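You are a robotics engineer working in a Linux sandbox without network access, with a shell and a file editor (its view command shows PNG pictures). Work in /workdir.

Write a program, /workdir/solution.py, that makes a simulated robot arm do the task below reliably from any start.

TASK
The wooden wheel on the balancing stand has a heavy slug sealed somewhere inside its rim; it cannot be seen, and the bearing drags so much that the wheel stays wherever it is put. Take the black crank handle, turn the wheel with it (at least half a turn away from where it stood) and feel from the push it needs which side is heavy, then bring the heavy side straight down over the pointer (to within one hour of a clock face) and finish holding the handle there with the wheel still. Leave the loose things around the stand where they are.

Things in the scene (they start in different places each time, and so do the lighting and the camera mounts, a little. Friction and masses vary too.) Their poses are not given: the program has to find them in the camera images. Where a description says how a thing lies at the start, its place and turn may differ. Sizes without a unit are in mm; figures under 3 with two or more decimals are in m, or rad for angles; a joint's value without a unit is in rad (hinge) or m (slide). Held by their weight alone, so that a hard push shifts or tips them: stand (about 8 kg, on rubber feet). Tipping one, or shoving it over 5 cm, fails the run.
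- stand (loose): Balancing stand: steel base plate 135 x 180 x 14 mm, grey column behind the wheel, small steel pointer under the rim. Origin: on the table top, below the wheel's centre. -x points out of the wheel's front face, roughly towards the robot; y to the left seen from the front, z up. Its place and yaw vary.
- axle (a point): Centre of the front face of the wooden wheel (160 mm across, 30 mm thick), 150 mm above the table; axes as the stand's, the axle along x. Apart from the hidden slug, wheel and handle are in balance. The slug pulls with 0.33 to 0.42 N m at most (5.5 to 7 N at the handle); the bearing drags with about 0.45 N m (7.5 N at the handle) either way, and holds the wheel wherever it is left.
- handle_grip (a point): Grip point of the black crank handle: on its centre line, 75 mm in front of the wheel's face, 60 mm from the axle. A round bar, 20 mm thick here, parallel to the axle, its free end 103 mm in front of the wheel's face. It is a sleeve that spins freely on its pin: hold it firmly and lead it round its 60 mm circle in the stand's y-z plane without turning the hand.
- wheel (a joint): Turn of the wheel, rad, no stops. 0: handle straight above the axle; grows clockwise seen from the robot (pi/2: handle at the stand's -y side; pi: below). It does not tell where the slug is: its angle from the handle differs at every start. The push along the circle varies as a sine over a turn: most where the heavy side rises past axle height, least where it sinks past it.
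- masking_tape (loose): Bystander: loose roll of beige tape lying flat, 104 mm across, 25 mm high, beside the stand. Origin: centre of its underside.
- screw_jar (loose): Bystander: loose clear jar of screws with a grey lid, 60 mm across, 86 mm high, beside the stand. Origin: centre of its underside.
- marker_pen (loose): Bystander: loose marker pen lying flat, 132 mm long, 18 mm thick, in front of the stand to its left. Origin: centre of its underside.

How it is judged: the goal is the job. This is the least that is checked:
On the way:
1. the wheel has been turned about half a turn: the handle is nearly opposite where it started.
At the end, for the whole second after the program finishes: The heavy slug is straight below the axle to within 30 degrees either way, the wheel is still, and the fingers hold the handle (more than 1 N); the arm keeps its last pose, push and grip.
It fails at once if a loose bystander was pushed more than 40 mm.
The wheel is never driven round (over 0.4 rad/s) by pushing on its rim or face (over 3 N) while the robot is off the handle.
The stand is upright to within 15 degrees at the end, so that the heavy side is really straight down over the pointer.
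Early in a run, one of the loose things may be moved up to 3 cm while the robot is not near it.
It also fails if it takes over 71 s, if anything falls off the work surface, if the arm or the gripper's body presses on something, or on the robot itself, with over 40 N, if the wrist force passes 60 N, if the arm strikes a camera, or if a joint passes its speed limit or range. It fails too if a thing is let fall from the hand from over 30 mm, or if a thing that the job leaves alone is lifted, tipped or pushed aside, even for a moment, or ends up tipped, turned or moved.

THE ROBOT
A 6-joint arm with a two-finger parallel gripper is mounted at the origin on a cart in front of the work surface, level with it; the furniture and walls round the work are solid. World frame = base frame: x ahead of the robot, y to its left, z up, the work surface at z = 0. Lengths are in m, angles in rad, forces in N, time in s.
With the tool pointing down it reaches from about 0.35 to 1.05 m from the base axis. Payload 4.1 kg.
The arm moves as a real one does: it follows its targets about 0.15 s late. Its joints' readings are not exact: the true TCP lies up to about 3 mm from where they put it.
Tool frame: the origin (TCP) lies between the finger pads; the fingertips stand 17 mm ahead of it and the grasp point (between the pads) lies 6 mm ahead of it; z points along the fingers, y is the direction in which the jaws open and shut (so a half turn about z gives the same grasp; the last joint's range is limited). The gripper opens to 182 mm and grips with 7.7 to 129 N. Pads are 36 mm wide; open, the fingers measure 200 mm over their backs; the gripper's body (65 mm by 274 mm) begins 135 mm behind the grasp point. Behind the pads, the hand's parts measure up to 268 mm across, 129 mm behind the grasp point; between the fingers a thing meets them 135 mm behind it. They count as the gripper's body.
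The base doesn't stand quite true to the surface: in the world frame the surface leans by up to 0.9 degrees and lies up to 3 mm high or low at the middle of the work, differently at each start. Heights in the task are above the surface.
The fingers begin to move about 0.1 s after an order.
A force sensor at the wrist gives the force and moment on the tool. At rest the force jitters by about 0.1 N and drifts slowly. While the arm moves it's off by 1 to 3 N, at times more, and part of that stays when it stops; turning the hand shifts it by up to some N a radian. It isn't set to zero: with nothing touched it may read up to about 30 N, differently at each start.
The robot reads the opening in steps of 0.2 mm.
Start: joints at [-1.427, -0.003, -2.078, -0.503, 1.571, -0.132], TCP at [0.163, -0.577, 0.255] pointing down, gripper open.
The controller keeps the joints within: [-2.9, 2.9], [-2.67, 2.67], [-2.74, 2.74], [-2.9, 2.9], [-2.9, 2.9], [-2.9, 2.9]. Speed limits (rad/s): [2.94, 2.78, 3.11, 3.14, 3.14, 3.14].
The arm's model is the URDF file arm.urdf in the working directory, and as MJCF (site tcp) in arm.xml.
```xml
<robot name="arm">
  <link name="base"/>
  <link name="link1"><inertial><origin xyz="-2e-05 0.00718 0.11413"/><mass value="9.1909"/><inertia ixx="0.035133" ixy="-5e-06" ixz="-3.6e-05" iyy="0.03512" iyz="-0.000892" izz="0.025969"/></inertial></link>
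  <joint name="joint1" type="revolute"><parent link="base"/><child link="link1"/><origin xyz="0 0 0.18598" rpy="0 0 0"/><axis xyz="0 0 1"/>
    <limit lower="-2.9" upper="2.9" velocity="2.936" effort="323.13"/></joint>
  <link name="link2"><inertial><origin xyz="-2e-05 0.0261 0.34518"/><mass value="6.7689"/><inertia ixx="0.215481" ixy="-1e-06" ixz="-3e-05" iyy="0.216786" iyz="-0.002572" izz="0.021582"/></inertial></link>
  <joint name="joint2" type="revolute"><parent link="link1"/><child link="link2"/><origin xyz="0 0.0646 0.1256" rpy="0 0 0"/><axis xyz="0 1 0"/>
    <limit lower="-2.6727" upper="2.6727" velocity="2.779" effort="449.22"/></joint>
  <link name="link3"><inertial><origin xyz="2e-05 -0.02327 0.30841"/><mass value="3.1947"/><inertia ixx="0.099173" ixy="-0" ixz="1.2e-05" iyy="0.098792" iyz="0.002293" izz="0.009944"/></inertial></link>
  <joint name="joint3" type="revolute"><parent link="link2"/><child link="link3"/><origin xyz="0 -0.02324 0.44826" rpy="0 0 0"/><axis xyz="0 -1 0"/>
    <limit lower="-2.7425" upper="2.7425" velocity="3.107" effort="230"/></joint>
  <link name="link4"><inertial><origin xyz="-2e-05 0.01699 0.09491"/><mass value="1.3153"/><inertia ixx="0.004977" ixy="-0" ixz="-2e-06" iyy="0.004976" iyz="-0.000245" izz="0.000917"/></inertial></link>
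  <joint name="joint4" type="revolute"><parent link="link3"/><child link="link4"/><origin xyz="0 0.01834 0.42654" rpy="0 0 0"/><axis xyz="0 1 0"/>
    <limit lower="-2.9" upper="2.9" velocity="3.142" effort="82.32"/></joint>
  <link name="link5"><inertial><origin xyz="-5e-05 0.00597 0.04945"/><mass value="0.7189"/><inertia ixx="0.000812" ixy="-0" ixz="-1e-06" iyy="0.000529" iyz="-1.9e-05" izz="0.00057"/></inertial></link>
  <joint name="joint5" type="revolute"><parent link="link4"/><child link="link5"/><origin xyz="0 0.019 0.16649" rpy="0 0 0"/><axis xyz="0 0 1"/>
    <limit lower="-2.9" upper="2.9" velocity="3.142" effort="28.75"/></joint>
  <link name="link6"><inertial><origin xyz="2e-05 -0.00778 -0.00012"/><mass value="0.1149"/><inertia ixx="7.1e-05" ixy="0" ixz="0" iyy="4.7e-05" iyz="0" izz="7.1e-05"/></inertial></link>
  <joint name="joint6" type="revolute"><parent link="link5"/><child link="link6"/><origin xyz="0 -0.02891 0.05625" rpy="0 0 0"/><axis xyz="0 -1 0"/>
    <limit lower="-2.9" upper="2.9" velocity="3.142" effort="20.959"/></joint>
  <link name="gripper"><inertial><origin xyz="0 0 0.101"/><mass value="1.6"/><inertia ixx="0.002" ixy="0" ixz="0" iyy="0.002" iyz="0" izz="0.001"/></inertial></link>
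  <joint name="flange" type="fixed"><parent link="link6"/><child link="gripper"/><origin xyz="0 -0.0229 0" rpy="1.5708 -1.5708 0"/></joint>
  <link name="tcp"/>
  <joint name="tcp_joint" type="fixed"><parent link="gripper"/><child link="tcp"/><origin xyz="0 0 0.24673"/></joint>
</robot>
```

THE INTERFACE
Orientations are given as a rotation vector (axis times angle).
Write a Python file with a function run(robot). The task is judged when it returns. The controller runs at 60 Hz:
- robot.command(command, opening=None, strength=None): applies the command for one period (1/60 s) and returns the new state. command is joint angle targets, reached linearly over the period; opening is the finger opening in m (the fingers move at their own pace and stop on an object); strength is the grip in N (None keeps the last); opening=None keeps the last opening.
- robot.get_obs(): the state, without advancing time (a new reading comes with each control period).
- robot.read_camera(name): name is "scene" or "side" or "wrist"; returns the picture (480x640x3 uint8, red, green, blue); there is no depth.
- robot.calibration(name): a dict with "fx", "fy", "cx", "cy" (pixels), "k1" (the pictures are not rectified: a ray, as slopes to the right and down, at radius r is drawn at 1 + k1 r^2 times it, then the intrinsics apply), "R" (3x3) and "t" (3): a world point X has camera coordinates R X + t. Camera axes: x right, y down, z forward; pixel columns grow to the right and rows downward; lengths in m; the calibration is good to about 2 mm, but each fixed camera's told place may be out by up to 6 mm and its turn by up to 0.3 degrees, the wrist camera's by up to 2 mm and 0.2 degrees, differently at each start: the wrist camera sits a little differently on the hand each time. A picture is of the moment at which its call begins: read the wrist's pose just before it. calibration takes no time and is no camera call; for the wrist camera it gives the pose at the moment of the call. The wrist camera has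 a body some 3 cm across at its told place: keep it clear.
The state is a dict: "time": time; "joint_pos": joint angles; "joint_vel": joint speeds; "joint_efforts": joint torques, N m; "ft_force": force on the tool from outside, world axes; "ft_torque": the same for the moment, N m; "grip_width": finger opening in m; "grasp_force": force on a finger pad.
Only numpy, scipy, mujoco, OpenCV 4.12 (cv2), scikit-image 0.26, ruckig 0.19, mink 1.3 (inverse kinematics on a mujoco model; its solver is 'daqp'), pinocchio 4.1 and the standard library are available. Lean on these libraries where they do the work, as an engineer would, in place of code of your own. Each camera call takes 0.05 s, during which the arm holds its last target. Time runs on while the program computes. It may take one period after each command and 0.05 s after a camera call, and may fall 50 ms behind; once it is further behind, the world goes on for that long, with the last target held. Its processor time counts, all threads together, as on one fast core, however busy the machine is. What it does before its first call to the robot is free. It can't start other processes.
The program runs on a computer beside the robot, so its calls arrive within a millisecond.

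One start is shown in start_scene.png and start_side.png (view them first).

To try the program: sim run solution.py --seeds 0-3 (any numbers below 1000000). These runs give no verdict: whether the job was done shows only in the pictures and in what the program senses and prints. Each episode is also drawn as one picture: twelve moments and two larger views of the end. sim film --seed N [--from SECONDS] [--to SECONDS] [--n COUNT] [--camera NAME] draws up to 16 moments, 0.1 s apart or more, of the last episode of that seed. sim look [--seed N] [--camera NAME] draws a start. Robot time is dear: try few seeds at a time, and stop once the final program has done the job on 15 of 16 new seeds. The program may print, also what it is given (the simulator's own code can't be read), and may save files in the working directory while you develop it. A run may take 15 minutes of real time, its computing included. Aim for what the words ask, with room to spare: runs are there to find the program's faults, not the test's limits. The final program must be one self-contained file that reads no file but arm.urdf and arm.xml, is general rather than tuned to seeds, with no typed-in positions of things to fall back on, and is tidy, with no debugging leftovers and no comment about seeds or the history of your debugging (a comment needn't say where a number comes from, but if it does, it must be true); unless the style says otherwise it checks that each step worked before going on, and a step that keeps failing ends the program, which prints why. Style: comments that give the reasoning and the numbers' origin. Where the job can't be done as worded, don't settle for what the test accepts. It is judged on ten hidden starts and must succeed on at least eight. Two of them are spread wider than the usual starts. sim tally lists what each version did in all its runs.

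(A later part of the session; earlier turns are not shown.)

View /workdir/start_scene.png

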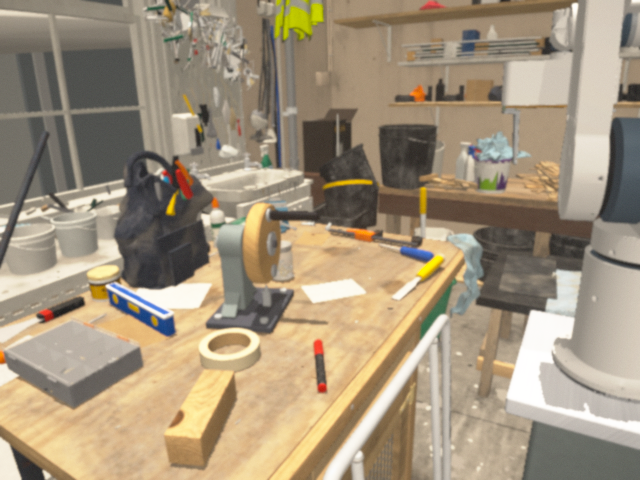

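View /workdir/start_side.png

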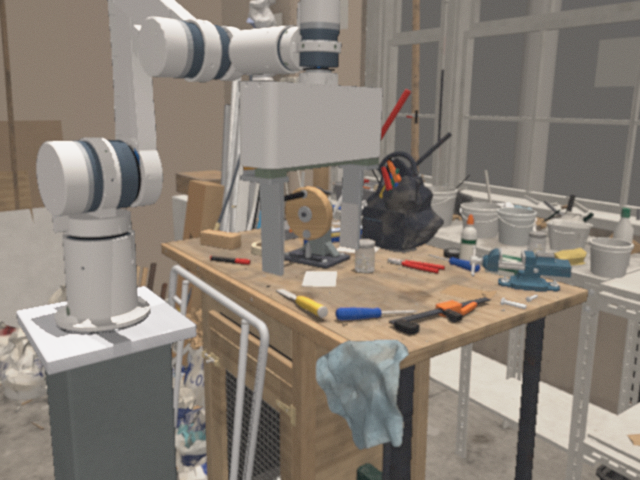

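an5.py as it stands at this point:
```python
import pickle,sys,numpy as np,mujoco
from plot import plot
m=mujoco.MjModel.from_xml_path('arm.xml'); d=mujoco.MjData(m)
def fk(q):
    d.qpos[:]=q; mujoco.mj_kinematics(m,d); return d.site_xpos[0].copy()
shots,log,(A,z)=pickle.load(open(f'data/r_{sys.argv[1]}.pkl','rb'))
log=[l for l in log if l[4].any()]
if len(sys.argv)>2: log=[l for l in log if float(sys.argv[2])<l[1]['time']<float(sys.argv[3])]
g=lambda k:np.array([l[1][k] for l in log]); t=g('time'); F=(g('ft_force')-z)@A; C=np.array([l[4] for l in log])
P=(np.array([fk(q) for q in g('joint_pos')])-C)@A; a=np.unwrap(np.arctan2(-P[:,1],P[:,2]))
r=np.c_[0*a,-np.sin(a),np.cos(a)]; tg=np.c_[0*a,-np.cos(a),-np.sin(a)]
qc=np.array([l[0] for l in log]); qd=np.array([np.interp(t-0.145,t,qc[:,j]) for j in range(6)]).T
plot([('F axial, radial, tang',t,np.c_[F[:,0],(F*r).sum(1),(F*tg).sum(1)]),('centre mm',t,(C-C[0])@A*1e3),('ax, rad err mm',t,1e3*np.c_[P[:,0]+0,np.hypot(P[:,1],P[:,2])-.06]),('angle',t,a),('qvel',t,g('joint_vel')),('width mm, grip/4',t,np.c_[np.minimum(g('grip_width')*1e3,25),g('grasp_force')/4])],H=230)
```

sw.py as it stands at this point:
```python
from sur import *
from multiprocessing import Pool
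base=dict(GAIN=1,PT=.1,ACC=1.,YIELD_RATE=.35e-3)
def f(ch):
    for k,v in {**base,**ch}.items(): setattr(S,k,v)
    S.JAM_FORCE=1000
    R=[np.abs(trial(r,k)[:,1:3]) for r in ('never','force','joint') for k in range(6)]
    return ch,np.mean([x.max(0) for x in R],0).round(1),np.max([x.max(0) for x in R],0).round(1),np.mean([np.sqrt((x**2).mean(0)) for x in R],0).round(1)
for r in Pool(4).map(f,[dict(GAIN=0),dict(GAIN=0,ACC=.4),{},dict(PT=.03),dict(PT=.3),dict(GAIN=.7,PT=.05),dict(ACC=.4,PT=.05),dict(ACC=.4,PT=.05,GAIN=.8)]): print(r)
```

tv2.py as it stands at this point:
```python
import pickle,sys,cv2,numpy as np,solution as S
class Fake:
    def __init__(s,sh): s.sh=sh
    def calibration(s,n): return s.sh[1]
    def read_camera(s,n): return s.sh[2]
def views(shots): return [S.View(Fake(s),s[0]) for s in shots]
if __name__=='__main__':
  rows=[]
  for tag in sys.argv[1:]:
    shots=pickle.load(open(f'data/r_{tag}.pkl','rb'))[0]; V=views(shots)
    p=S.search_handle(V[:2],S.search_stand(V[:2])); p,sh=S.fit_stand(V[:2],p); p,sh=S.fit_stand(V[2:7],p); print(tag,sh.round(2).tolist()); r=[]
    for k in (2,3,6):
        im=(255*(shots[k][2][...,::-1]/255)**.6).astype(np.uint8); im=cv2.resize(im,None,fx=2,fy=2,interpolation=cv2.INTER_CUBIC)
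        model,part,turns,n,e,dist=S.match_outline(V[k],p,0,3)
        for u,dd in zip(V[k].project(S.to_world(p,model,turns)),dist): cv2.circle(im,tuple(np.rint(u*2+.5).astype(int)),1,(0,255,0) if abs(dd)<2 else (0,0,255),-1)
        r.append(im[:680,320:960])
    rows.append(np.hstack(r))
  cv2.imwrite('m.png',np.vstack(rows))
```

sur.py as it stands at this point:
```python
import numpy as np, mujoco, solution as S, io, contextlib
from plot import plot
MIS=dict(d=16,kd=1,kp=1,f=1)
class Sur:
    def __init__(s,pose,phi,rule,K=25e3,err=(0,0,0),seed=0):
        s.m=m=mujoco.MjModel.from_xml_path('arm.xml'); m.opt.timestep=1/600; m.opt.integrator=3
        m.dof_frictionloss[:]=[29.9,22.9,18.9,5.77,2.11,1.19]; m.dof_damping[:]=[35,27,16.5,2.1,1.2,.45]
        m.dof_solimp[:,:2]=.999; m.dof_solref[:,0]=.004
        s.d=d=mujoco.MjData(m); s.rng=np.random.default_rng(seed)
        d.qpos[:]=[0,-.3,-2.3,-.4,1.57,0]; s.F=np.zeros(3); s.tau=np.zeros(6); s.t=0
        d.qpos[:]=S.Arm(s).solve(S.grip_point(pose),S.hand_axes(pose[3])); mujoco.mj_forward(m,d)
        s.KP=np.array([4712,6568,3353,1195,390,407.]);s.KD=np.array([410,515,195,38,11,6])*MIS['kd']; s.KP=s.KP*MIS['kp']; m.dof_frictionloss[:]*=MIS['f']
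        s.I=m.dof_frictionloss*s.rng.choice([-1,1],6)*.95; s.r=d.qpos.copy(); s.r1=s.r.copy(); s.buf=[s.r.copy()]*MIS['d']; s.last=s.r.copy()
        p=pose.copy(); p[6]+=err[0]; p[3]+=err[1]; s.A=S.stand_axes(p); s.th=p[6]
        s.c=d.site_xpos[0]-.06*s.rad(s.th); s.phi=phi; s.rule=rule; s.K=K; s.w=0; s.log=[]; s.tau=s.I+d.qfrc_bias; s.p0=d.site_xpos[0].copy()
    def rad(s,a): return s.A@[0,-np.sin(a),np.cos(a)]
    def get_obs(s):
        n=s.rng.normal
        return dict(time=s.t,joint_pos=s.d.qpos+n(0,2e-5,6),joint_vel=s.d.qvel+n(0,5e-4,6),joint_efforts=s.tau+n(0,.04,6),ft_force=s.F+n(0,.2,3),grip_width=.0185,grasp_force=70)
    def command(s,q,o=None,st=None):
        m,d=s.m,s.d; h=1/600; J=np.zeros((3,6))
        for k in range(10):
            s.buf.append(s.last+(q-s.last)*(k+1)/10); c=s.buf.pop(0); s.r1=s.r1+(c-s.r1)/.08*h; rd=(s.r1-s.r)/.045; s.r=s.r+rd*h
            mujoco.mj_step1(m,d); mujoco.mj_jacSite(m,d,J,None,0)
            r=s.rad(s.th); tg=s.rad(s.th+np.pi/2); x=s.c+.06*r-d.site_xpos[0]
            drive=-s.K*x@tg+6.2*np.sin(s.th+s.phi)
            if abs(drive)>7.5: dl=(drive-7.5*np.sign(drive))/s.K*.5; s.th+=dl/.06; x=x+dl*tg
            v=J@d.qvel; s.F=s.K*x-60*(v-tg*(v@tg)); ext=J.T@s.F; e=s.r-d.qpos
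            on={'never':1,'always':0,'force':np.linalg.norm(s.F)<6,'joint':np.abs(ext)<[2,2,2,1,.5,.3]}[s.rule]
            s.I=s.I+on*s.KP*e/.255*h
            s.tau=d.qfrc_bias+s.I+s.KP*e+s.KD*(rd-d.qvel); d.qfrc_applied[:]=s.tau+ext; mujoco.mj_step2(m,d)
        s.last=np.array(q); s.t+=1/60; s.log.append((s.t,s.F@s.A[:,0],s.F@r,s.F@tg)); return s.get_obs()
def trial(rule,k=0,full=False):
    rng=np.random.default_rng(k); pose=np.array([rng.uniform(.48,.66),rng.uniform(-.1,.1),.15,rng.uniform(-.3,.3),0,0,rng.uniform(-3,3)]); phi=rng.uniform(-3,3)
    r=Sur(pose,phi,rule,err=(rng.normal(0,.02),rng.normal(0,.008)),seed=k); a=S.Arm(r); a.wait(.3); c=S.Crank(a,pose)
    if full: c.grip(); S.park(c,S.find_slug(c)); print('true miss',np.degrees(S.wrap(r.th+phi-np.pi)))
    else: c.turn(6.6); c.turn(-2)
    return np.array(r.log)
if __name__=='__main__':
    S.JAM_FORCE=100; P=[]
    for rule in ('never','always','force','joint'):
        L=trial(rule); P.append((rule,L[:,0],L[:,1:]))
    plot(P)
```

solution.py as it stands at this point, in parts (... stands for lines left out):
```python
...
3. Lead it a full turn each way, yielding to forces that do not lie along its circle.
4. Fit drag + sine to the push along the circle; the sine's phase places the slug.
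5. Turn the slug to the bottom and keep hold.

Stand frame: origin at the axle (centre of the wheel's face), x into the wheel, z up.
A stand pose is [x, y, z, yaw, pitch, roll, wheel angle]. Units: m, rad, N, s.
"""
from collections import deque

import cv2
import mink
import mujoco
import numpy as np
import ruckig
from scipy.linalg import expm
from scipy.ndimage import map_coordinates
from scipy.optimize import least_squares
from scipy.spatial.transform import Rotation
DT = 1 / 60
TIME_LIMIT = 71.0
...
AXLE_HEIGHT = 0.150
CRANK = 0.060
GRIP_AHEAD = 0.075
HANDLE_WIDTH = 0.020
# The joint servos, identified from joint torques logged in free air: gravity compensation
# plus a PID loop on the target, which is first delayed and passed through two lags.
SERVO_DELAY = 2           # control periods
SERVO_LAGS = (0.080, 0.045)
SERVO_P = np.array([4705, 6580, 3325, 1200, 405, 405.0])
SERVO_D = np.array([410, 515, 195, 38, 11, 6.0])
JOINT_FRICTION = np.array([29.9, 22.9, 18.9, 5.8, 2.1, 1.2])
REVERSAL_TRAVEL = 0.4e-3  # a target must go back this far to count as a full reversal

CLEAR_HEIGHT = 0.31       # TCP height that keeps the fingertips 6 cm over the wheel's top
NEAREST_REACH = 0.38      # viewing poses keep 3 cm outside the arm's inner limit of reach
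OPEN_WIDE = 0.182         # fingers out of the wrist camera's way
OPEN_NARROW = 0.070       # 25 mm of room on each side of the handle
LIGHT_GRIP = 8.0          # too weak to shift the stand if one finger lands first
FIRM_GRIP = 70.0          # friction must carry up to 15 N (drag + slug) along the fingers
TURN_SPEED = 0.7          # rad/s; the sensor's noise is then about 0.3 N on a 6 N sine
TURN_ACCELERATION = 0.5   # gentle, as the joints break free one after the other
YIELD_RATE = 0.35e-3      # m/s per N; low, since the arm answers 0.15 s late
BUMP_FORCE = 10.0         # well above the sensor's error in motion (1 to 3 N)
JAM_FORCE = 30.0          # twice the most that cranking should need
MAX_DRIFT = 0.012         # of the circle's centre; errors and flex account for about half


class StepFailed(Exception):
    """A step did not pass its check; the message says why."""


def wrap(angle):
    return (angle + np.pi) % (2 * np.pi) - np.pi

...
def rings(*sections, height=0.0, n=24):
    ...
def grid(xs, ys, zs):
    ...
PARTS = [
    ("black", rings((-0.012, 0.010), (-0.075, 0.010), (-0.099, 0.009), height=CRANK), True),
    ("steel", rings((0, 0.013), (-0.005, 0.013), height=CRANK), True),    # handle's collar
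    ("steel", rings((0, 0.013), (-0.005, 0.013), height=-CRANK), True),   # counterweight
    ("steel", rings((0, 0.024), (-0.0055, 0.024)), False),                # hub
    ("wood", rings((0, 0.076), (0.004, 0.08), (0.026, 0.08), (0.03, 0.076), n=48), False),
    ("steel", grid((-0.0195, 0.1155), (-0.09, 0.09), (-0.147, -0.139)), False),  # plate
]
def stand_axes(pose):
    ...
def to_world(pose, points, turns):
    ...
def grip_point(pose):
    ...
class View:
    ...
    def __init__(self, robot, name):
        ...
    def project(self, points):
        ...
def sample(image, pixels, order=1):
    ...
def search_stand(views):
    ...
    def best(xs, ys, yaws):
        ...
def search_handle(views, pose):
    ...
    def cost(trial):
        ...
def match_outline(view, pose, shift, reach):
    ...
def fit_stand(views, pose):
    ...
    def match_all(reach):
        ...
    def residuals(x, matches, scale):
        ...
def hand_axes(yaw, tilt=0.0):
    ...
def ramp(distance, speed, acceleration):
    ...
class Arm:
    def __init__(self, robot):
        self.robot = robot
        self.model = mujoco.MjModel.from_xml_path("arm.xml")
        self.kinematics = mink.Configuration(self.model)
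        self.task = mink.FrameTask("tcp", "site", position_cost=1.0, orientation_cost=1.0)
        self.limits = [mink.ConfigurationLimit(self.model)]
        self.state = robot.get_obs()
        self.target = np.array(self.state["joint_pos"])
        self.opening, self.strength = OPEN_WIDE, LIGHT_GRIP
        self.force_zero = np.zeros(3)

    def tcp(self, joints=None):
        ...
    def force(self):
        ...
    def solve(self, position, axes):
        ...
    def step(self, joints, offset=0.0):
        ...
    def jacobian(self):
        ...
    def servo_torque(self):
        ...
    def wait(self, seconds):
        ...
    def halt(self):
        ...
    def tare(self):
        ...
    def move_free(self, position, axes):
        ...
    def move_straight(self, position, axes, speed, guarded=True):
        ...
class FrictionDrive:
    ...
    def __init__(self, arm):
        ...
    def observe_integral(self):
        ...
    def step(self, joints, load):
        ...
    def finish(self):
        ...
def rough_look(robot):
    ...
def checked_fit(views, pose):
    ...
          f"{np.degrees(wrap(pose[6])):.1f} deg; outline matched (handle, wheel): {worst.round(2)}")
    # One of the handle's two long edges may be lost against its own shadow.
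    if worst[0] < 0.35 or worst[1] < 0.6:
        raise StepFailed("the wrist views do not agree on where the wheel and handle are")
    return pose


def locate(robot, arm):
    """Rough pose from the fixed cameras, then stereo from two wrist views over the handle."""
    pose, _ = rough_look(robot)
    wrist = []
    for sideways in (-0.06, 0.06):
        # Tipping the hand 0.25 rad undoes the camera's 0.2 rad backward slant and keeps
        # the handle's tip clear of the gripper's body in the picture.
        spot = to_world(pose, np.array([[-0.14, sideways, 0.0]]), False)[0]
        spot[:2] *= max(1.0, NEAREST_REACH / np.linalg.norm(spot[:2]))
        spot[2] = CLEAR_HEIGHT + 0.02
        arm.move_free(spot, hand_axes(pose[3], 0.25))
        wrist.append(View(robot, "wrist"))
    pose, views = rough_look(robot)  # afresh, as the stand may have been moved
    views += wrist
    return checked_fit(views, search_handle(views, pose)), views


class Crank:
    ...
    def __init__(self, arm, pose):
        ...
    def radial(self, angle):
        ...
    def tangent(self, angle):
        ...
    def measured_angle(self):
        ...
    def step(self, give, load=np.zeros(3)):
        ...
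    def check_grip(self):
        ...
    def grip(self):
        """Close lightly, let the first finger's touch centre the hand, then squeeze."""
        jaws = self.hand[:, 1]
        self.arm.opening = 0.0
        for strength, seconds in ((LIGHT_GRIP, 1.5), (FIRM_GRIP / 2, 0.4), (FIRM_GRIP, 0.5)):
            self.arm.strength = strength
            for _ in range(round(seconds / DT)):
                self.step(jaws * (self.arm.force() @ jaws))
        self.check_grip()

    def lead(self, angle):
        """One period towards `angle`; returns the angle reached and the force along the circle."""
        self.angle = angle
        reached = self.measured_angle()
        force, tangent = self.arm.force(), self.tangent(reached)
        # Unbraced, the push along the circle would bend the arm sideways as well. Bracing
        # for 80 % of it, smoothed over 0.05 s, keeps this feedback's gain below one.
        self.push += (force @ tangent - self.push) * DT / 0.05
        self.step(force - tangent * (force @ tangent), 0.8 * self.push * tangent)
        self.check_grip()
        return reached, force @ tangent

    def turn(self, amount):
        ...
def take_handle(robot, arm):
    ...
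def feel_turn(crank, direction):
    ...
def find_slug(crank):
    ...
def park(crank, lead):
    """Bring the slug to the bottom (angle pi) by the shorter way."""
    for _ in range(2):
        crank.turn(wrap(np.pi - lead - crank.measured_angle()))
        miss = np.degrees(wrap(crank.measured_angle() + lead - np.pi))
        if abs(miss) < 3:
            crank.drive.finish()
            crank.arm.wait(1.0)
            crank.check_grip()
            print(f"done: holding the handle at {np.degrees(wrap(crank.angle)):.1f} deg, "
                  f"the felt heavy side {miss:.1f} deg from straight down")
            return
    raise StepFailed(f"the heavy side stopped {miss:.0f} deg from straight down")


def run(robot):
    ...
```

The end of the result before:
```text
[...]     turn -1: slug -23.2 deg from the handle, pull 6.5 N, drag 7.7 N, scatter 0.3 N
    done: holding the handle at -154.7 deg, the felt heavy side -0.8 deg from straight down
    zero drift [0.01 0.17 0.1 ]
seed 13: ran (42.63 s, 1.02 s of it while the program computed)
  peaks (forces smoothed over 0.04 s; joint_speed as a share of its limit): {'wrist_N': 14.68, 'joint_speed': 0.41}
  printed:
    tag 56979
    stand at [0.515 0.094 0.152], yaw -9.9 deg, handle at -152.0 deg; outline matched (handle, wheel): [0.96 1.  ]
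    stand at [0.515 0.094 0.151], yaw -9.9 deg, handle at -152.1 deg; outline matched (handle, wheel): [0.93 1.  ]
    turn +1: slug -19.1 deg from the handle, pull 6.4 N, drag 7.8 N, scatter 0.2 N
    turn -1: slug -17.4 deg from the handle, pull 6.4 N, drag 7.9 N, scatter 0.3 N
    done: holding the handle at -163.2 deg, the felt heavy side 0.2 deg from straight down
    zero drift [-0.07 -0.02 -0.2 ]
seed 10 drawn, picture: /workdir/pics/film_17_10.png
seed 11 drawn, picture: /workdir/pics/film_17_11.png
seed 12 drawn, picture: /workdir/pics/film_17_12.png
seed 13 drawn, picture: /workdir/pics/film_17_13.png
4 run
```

```bash
cd /workdir; python an5.py 67583
```

View /workdir/m.png

View /workdir/pics/film_17_13.png

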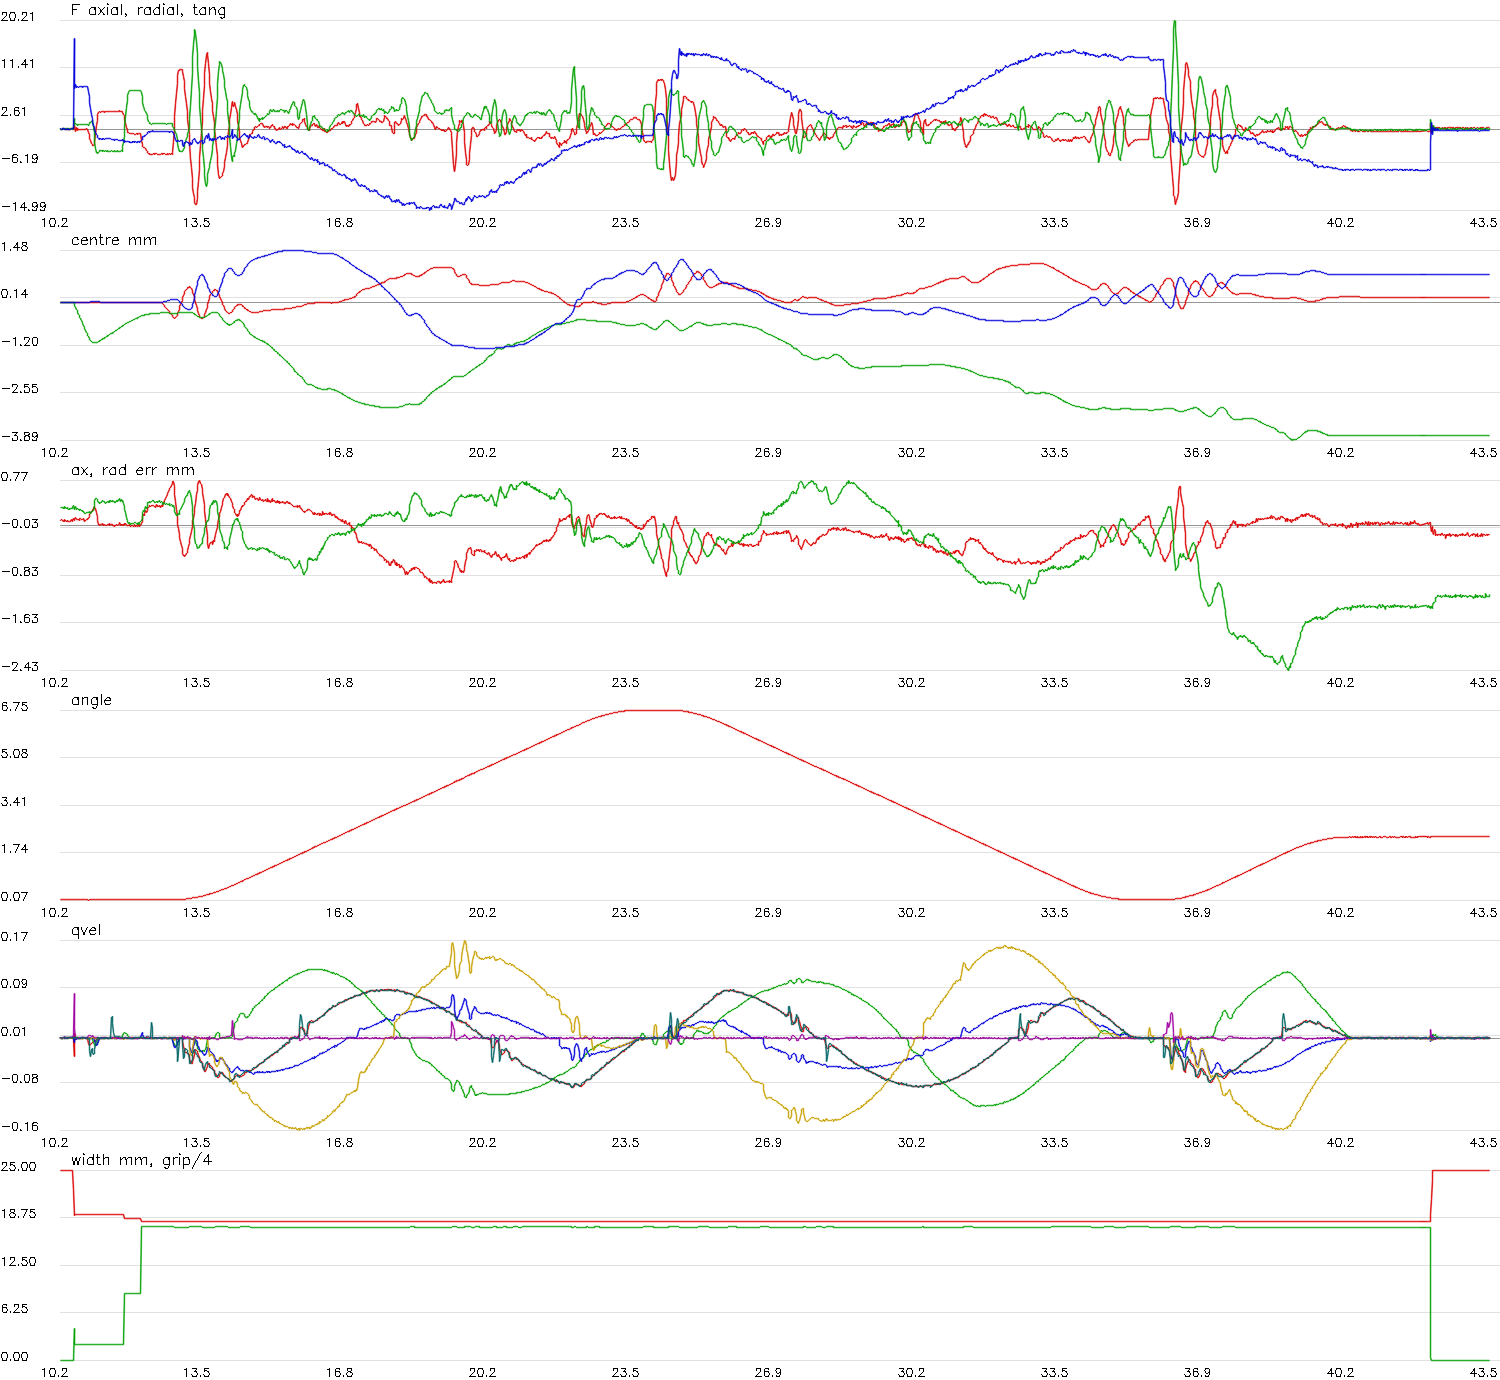

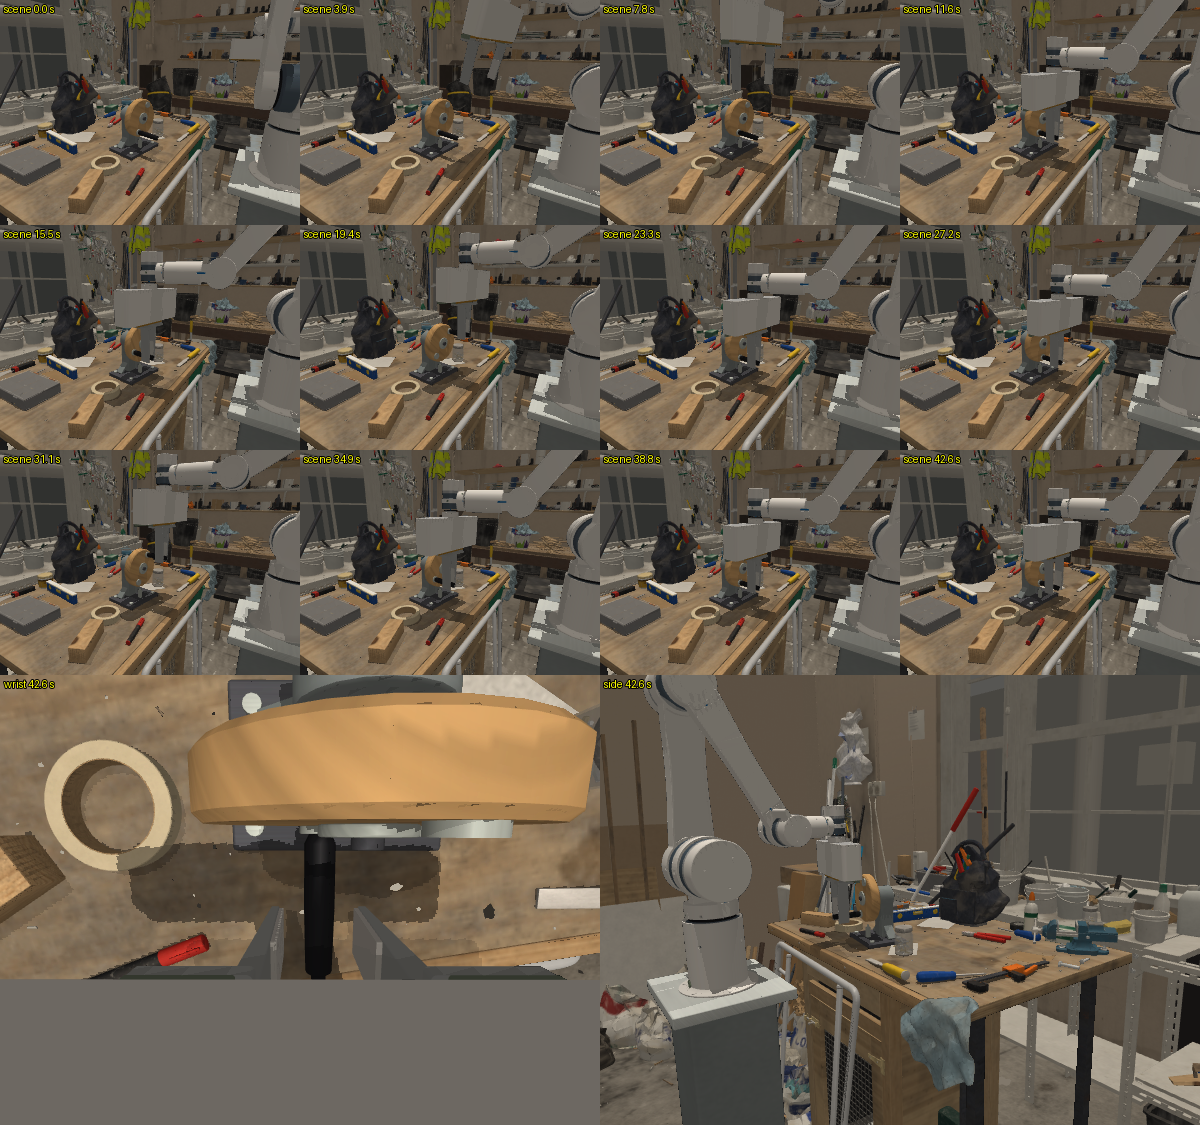

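```bash
cd /workdir; cat > mv.py <<'E'
from tv2 import *
for tag in sys.argv[1:]:
    shots=pickle.load(open(f'data/r_{tag}.pkl','rb'))[0]; V=views(shots); F=[v for v in V if v.name!='wrist']
    p=S.fit_stand(F[:2],S.search_handle(F[:2],S.search_stand(F[:2])))[0]; b=S.fit_stand(F[-4:-2],S.search_handle(F[-4:-2],S.search_stand(F[-4:-2])))[0]
    e=S.fit_stand(F[-2:],S.search_handle(F[-2:],b))[0]
    print(tag,'before approach mm',((b-p)[:2]*1e3).round(1),'| during job mm',((e-b)[:2]*1e3).round(1),'yaw',np.degrees(e-b)[3].round(1),'end handle',np.degrees(S.wrap(e[6])).round())
E
python mv.py 67583 66154 61106 56979
cp solution.py sol_b.py
python - <<'E'
s=open('solution.py').read()
s=s.replace("        self.angle = angle\n        reached","        pace = min(1, FLOOR + abs(angle - self.angle) / DT / TURN_SPEED)**POW\n        self.angle = angle\n        reached").replace("self.step(force - tangent * (force @ tangent),","self.step(pace * (force - tangent * (force @ tangent)),").replace("class StepFailed","FLOOR=0;POW=1\nclass StepFailed")
open('solution.py','w').write(s)
s=open('sur.py').read()
s=s.replace("phi=rng.uniform(-3,3)\n","phi=rng.uniform(-3,3)\n    if k%2: pose[6]=rng.normal(0,.15)+np.pi*(k%4==1)\n").replace("Sur(pose,phi,rule,","Sur(pose,phi,rule,K=60e3,")
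open('sur.py','w').write(s)
E
cat > sw.py <<'E'
from sur import *
from multiprocessing import Pool
base=dict(FLOOR=0,POW=1,YIELD_RATE=.35e-3,REVERSAL_TRAVEL=.4e-3)
def f(ch):
    for k,v in {**base,**ch}.items(): setattr(S,k,v)
    S.JAM_FORCE=1000
    R=[np.abs(trial(r,k)[:,1:3]) for r in ('never','force','joint') for k in range(8)]
    return ch,np.mean([x.max(0) for x in R],0).round(1),np.max([x.max(0) for x in R],0).round(1),np.mean([np.sqrt((x**2).mean(0)) for x in R],0).round(1)
for r in Pool(4).map(f,[dict(FLOOR=1),{},dict(POW=2),dict(YIELD_RATE=.2e-3),dict(FLOOR=1,YIELD_RATE=.2e-3),dict(YIELD_RATE=.25e-3,REVERSAL_TRAVEL=.8e-3),dict(YIELD_RATE=.25e-3,REVERSAL_TRAVEL=.2e-3),dict(YIELD_RATE=.25e-3)]): print(r)
E
OMP_NUM_THREADS=1 python sw.py
```

```text
67583 before approach mm [-0.1 -0.1] | during job mm [ 0.4 -0.2] yaw -0.2 end handle 129.0
66154 before approach mm [ 0.  -0.3] | during job mm [-0.2 -1. ] yaw 0.2 end handle -155.0
61106 before approach mm [-0.1  0.2] | during job mm [-0.1 -0.1] yaw 0.1 end handle -153.0
56979 before approach mm [ 0.4 -0.4] | during job mm [ 0.4 -0.5] yaw -0.4 end handle -160.0
({'FLOOR': 1}, array([14.1, 15.6]), array([36. , 39.3]), array([3. , 3.8]))
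({}, array([ 9.7, 10.4]), array([12.5, 15.1]), array([2.1, 2.8]))
({'POW': 2}, array([ 9.7, 10.4]), array([13.6, 15.1]), array([2.2, 3. ]))
({'YIELD_RATE': 0.0002}, array([ 9.2, 10.3]), array([13. , 13.3]), array([2.2, 3. ]))
({'FLOOR': 1, 'YIELD_RATE': 0.0002}, array([ 9.9, 10.5]), array([14.1, 14. ]), array([2.2, 3. ]))
({'YIELD_RATE': 0.00025, 'REVERSAL_TRAVEL': 0.0008}, array([10.7, 10.6]), array([14.7, 14.1]), array([2.2, 3. ]))
({'YIELD_RATE': 0.00025, 'REVERSAL_TRAVEL': 0.0002}, array([ 8.8, 10.5]), array([12.2, 15.6]), array([2.1, 2.9]))
({'YIELD_RATE': 0.00025}, array([ 9.3, 10.1]), array([12.7, 12.9]), array([2.1, 2.8]))
```

```bash
cd /workdir; cp sol_b.py solution.py; python - <<'E'
s=open('solution.py').read()
def rep(a,b):
    global s
    assert s.count(a)==1,(a,s.count(a)); s=s.replace(a,b)
rep("        self.angle = angle\n        reached","""        # Yield in step with the speed: near standstill the yielding alone would reverse
        # joints, and their friction torques would set the arm ringing.
        pace = abs(angle - self.angle) / (TURN_SPEED * DT)
        self.angle = angle
        reached""")
rep("self.step(force - tangent * (force @ tangent),","self.step(pace * (force - tangent * (force @ tangent)),")
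rep("YIELD_RATE = 0.35e-3","YIELD_RATE = 0.25e-3"); rep("REVERSAL_TRAVEL = 0.4e-3","REVERSAL_TRAVEL = 0.3e-3")
a=s.index('        """Close lightly'); b=s.index("    def lead(self")
s=s[:a]+'''        """Close slowly and lightly, letting the first finger's touch centre the hand (at
        half the usual yield, the arm being at rest), then squeeze."""
        jaws = self.hand[:, 1]
        closing = [(gap, LIGHT_GRIP) for gap in np.linspace(2 * HANDLE_WIDTH, 0, 90)]
        squeezing = [(0.0, strength) for strength in np.linspace(LIGHT_GRIP, FIRM_GRIP, 30)]
        for self.arm.opening, self.arm.strength in closing + squeezing + squeezing[-1:] * 15:
            self.step(0.5 * jaws * (self.arm.force() @ jaws))
        self.check_grip()

'''+s[b:]
rep("""        for self.arm.opening, self.arm.strength in closing + squeezing + squeezing[-1:] * 15:
""","""        holding = [(0.0, FIRM_GRIP)] * 15
        for gap, strength in closing + squeezing + holding:
            self.arm.opening, self.arm.strength = gap, strength
""")
rep("abs(miss) < 3","abs(miss) < 5")
open('solution.py','w').write(s)
E
cat > off.py <<'E'
from tv2 import *
import copy,glob
class R:
    def get_obs(s): return dict(joint_pos=np.array([-1.427,-0.003,-2.078,-0.503,1.571,-0.132]))
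a=S.Arm(R()); home=a.solve(np.array([.42,0,.4]),S.hand_axes(0)); print('home',home.round(2))
for x in (.42,.46,.6,.8):
    Q=[];bad=0
    for y in (-.22,0,.22):
        for yaw in (-.65,0,.65):
            pose=np.array([x,y,.15,yaw,0,0,0]); a.target=home
            try:
                for sd in (-.06,.06):
                    spot=S.to_world(pose,np.array([[-.14,sd,0]]),False)[0]; spot[:2]*=max(1,.38/np.linalg.norm(spot[:2])); spot[2]=.33
                    a.target=a.solve(spot,S.hand_axes(yaw,.25)); Q.append(a.target)
                a.target=a.solve(np.r_[S.grip_point(pose)[:2],.31],S.hand_axes(yaw)); Q.append(a.target)
                for th in np.arange(0,6.3,.4): pose[6]=th; a.target=a.solve(S.grip_point(pose),S.hand_axes(yaw)); Q.append(a.target)
            except S.StepFailed as e: bad+=1
    print(x,'unreachable',bad,np.min(Q,0).round(2),np.max(Q,0).round(2))
import io,contextlib
for tag in ('67583','66154','61106'):
    shots=pickle.load(open(f'data/r_{tag}.pkl','rb'))[0]; V=views(shots); p0=S.fit_stand(V[2:7],S.fit_stand(V[:2],S.search_handle(V[:2],S.search_stand(V[:2])))[0])[0]
    for dv in ((.03,0),(0,.03),(.012,0),(0,.012),(.005,0),(0,.005)):
        W=views(shots); c=dict(W[6].cal); c['t']=c['t']-c['R']@np.r_[dv,0]; W[6].cal=c   # as if the stand had moved before the last look
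        try:
            with contextlib.redirect_stdout(io.StringIO()): p=S.checked_fit(W[2:7],p0)
            print(tag,dv,'accepted, error mm',((S.grip_point(p)-S.grip_point(p0)-np.r_[dv,0])*1e3).round(1))
        except S.StepFailed: print(tag,dv,'caught')
E
OMP_NUM_THREADS=1 python off.py
```

```text
home [-0.19 -0.56 -2.11  0.01  1.57 -0.19]
0.42 unreachable 3 [-1.16 -0.88 -2.73 -1.06  1.32 -1.82] [ 0.79  0.05 -2.16 -0.    1.82  1.43]
0.46 unreachable 3 [-1.07 -0.88 -2.74 -1.06  1.33 -1.73] [ 0.73  0.11 -2.13 -0.08  1.82  1.37]
0.6 unreachable 0 [-0.83 -0.57 -2.44 -1.03  1.34 -1.48] [ 0.58  0.33 -1.95 -0.32  1.82  1.22]
0.8 unreachable 0 [-0.64 -0.03 -2.07 -0.84  1.35 -1.28] [ 0.44  0.63 -1.52 -0.3   1.81  1.07]
67583 (0.03, 0) caught
67583 (0, 0.03) caught
67583 (0.012, 0) caught
67583 (0, 0.012) caught
67583 (0.005, 0) accepted, error mm [-2.3 -0.4 -2.9]
67583 (0, 0.005) caught
66154 (0.03, 0) caught
66154 (0, 0.03) caught
66154 (0.012, 0) caught
66154 (0, 0.012) caught
66154 (0.005, 0) accepted, error mm [-2.5 -0.4 -2.4]
66154 (0, 0.005) accepted, error mm [-0.5 -3.5  2. ]
61106 (0.03, 0) caught
61106 (0, 0.03) caught
61106 (0.012, 0) caught
61106 (0, 0.012) caught
61106 (0.005, 0) accepted, error mm [-2.1  0.3 -3.7]
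61106 (0, 0.005) caught
```

```bash
cd /workdir; python - <<'E'
import pickle,glob,numpy as np
for f in glob.glob('data/r_*.pkl'): print(f,np.min([l[1]['joint_pos'] for l in pickle.load(open(f,'rb'))[1]],0).round(2))
s=open('solution.py').read()
def rep(a,b):
    global s
    assert s.count(a)==1,(a,s.count(a)); s=s.replace(a,b)
rep("mink.ConfigurationLimit(self.model)]","mink.ConfigurationLimit(self.model, min_distance_from_limits=0.08)]")
a=s.index("        # Tipping the hand 0.25"); b=s.index('        wrist.append(View')
s=s[:a]+"        arm.move_free(*viewpoint(arm, pose, sideways))\n"+s[b:]
rep("def locate(robot, arm):",'''def viewpoint(arm, pose, sideways):
    """A tool pose above and in front of the wheel that shows its face and the whole handle."""
    spot = to_world(pose, np.array([[-0.14, sideways, 0.0]]), False)[0]
    spot[:2] *= max(1.0, NEAREST_REACH / np.linalg.norm(spot[:2]))
    spot[2] = CLEAR_HEIGHT + 0.02
    # Tipping the hand undoes the camera's 0.2 rad backward slant. A stand close to the
    # base needs less of that, and the elbow could not fold far enough for it.
    for tilt in (0.25, 0.12):
        hand = hand_axes(pose[3], tilt)
        with suppress(StepFailed):
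            arm.solve(spot, hand)
            return spot, hand
    return spot, hand_axes(pose[3])


def locate(robot, arm):''')
rep("from collections import deque\n","from collections import deque\nfrom contextlib import suppress\n")
open('solution.py','w').write(s)
s=open('off.py').read()
a=s.index("                    spot="); b=s.index("                a.target=a.solve(np.r_")
s=s[:a]+"                    a.target=a.solve(*S.viewpoint(a,pose,sd)); Q.append(a.target)\n"+s[b:s.index("import io")]
s=s.replace("bad+=1","bad+=1; print(y,yaw,e)").replace("(.42,.46,",'(.40,.43,.46,')
open('off2.py','w').write(s)
E
OMP_NUM_THREADS=1 python off2.py
```

```text
data/r_66154.pkl [-1.43 -0.79 -2.54 -1.06  1.48 -0.19]
data/r_67583.pkl [-1.43 -0.74 -2.51 -1.04  1.47 -0.19]
data/r_61106.pkl [-1.43 -0.67 -2.47 -1.02  1.57 -0.63]
data/r_69352.pkl [-1.43 -0.88 -2.64 -1.07  1.56 -0.41]
data/r_56979.pkl [-1.43 -0.86 -2.61 -1.05  1.45 -0.19]
home [-0.19 -0.56 -2.11  0.01  1.57 -0.19]
-0.22 -0.65 the arm cannot reach [ 0.304 -0.222  0.148]
-0.22 0 the arm cannot reach [ 0.325 -0.261  0.106]
-0.22 0.65 the arm cannot reach [ 0.324 -0.244  0.096]
0 -0.65 the arm cannot reach [0.314 0.011 0.192]
0 0 the arm cannot reach [ 0.325 -0.043  0.192]
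0 0.65 the arm cannot reach [ 0.377 -0.093  0.148]
0.22 -0.65 the arm cannot reach [0.304 0.218 0.148]
0.22 0 the arm cannot reach [0.325 0.164 0.172]
0.22 0.65 the arm cannot reach [0.373 0.131 0.125]
0.4 unreachable 9 [-1.22 -0.88 -2.65 -1.05  1.32 -1.86] [ 0.82  0.01 -2.18  0.    1.82  1.46]
-0.22 -0.65 the arm cannot reach [ 0.337 -0.218  0.125]
-0.22 0 the arm cannot reach [ 0.355 -0.216  0.09 ]
-0.22 0.65 the arm cannot reach [ 0.343 -0.229  0.111]
0 -0.65 the arm cannot reach [0.336 0.001 0.172]
0 0 the arm cannot reach [ 0.355 -0.056  0.172]
0 0.65 the arm cannot reach [ 0.395 -0.078  0.106]
0.22 -0.65 the arm cannot reach [0.337 0.222 0.125]
0.22 0 the arm cannot reach [0.355 0.16  0.148]
0.22 0.65 the arm cannot reach [0.382 0.159 0.093]
0.43 unreachable 9 [-1.14 -0.88 -2.66 -1.05  1.32 -1.8 ] [ 0.77  0.06 -2.16 -0.01  1.82  1.42]
0 -0.65 the arm cannot reach [0.366 0.001 0.172]
0 0 the arm cannot reach [ 0.385 -0.06   0.148]
0 0.65 the arm cannot reach [ 0.412 -0.061  0.093]
0.46 unreachable 3 [-1.07 -0.88 -2.65 -1.06  1.33 -1.73] [ 0.73  0.11 -2.13 -0.08  1.82  1.37]
0.6 unreachable 0 [-0.83 -0.57 -2.44 -1.03  1.34 -1.48] [ 0.58  0.33 -1.95 -0.32  1.82  1.22]
0.8 unreachable 0 [-0.64 -0.03 -2.07 -0.84  1.35 -1.28] [ 0.44  0.63 -1.52 -0.3   1.81  1.07]
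```

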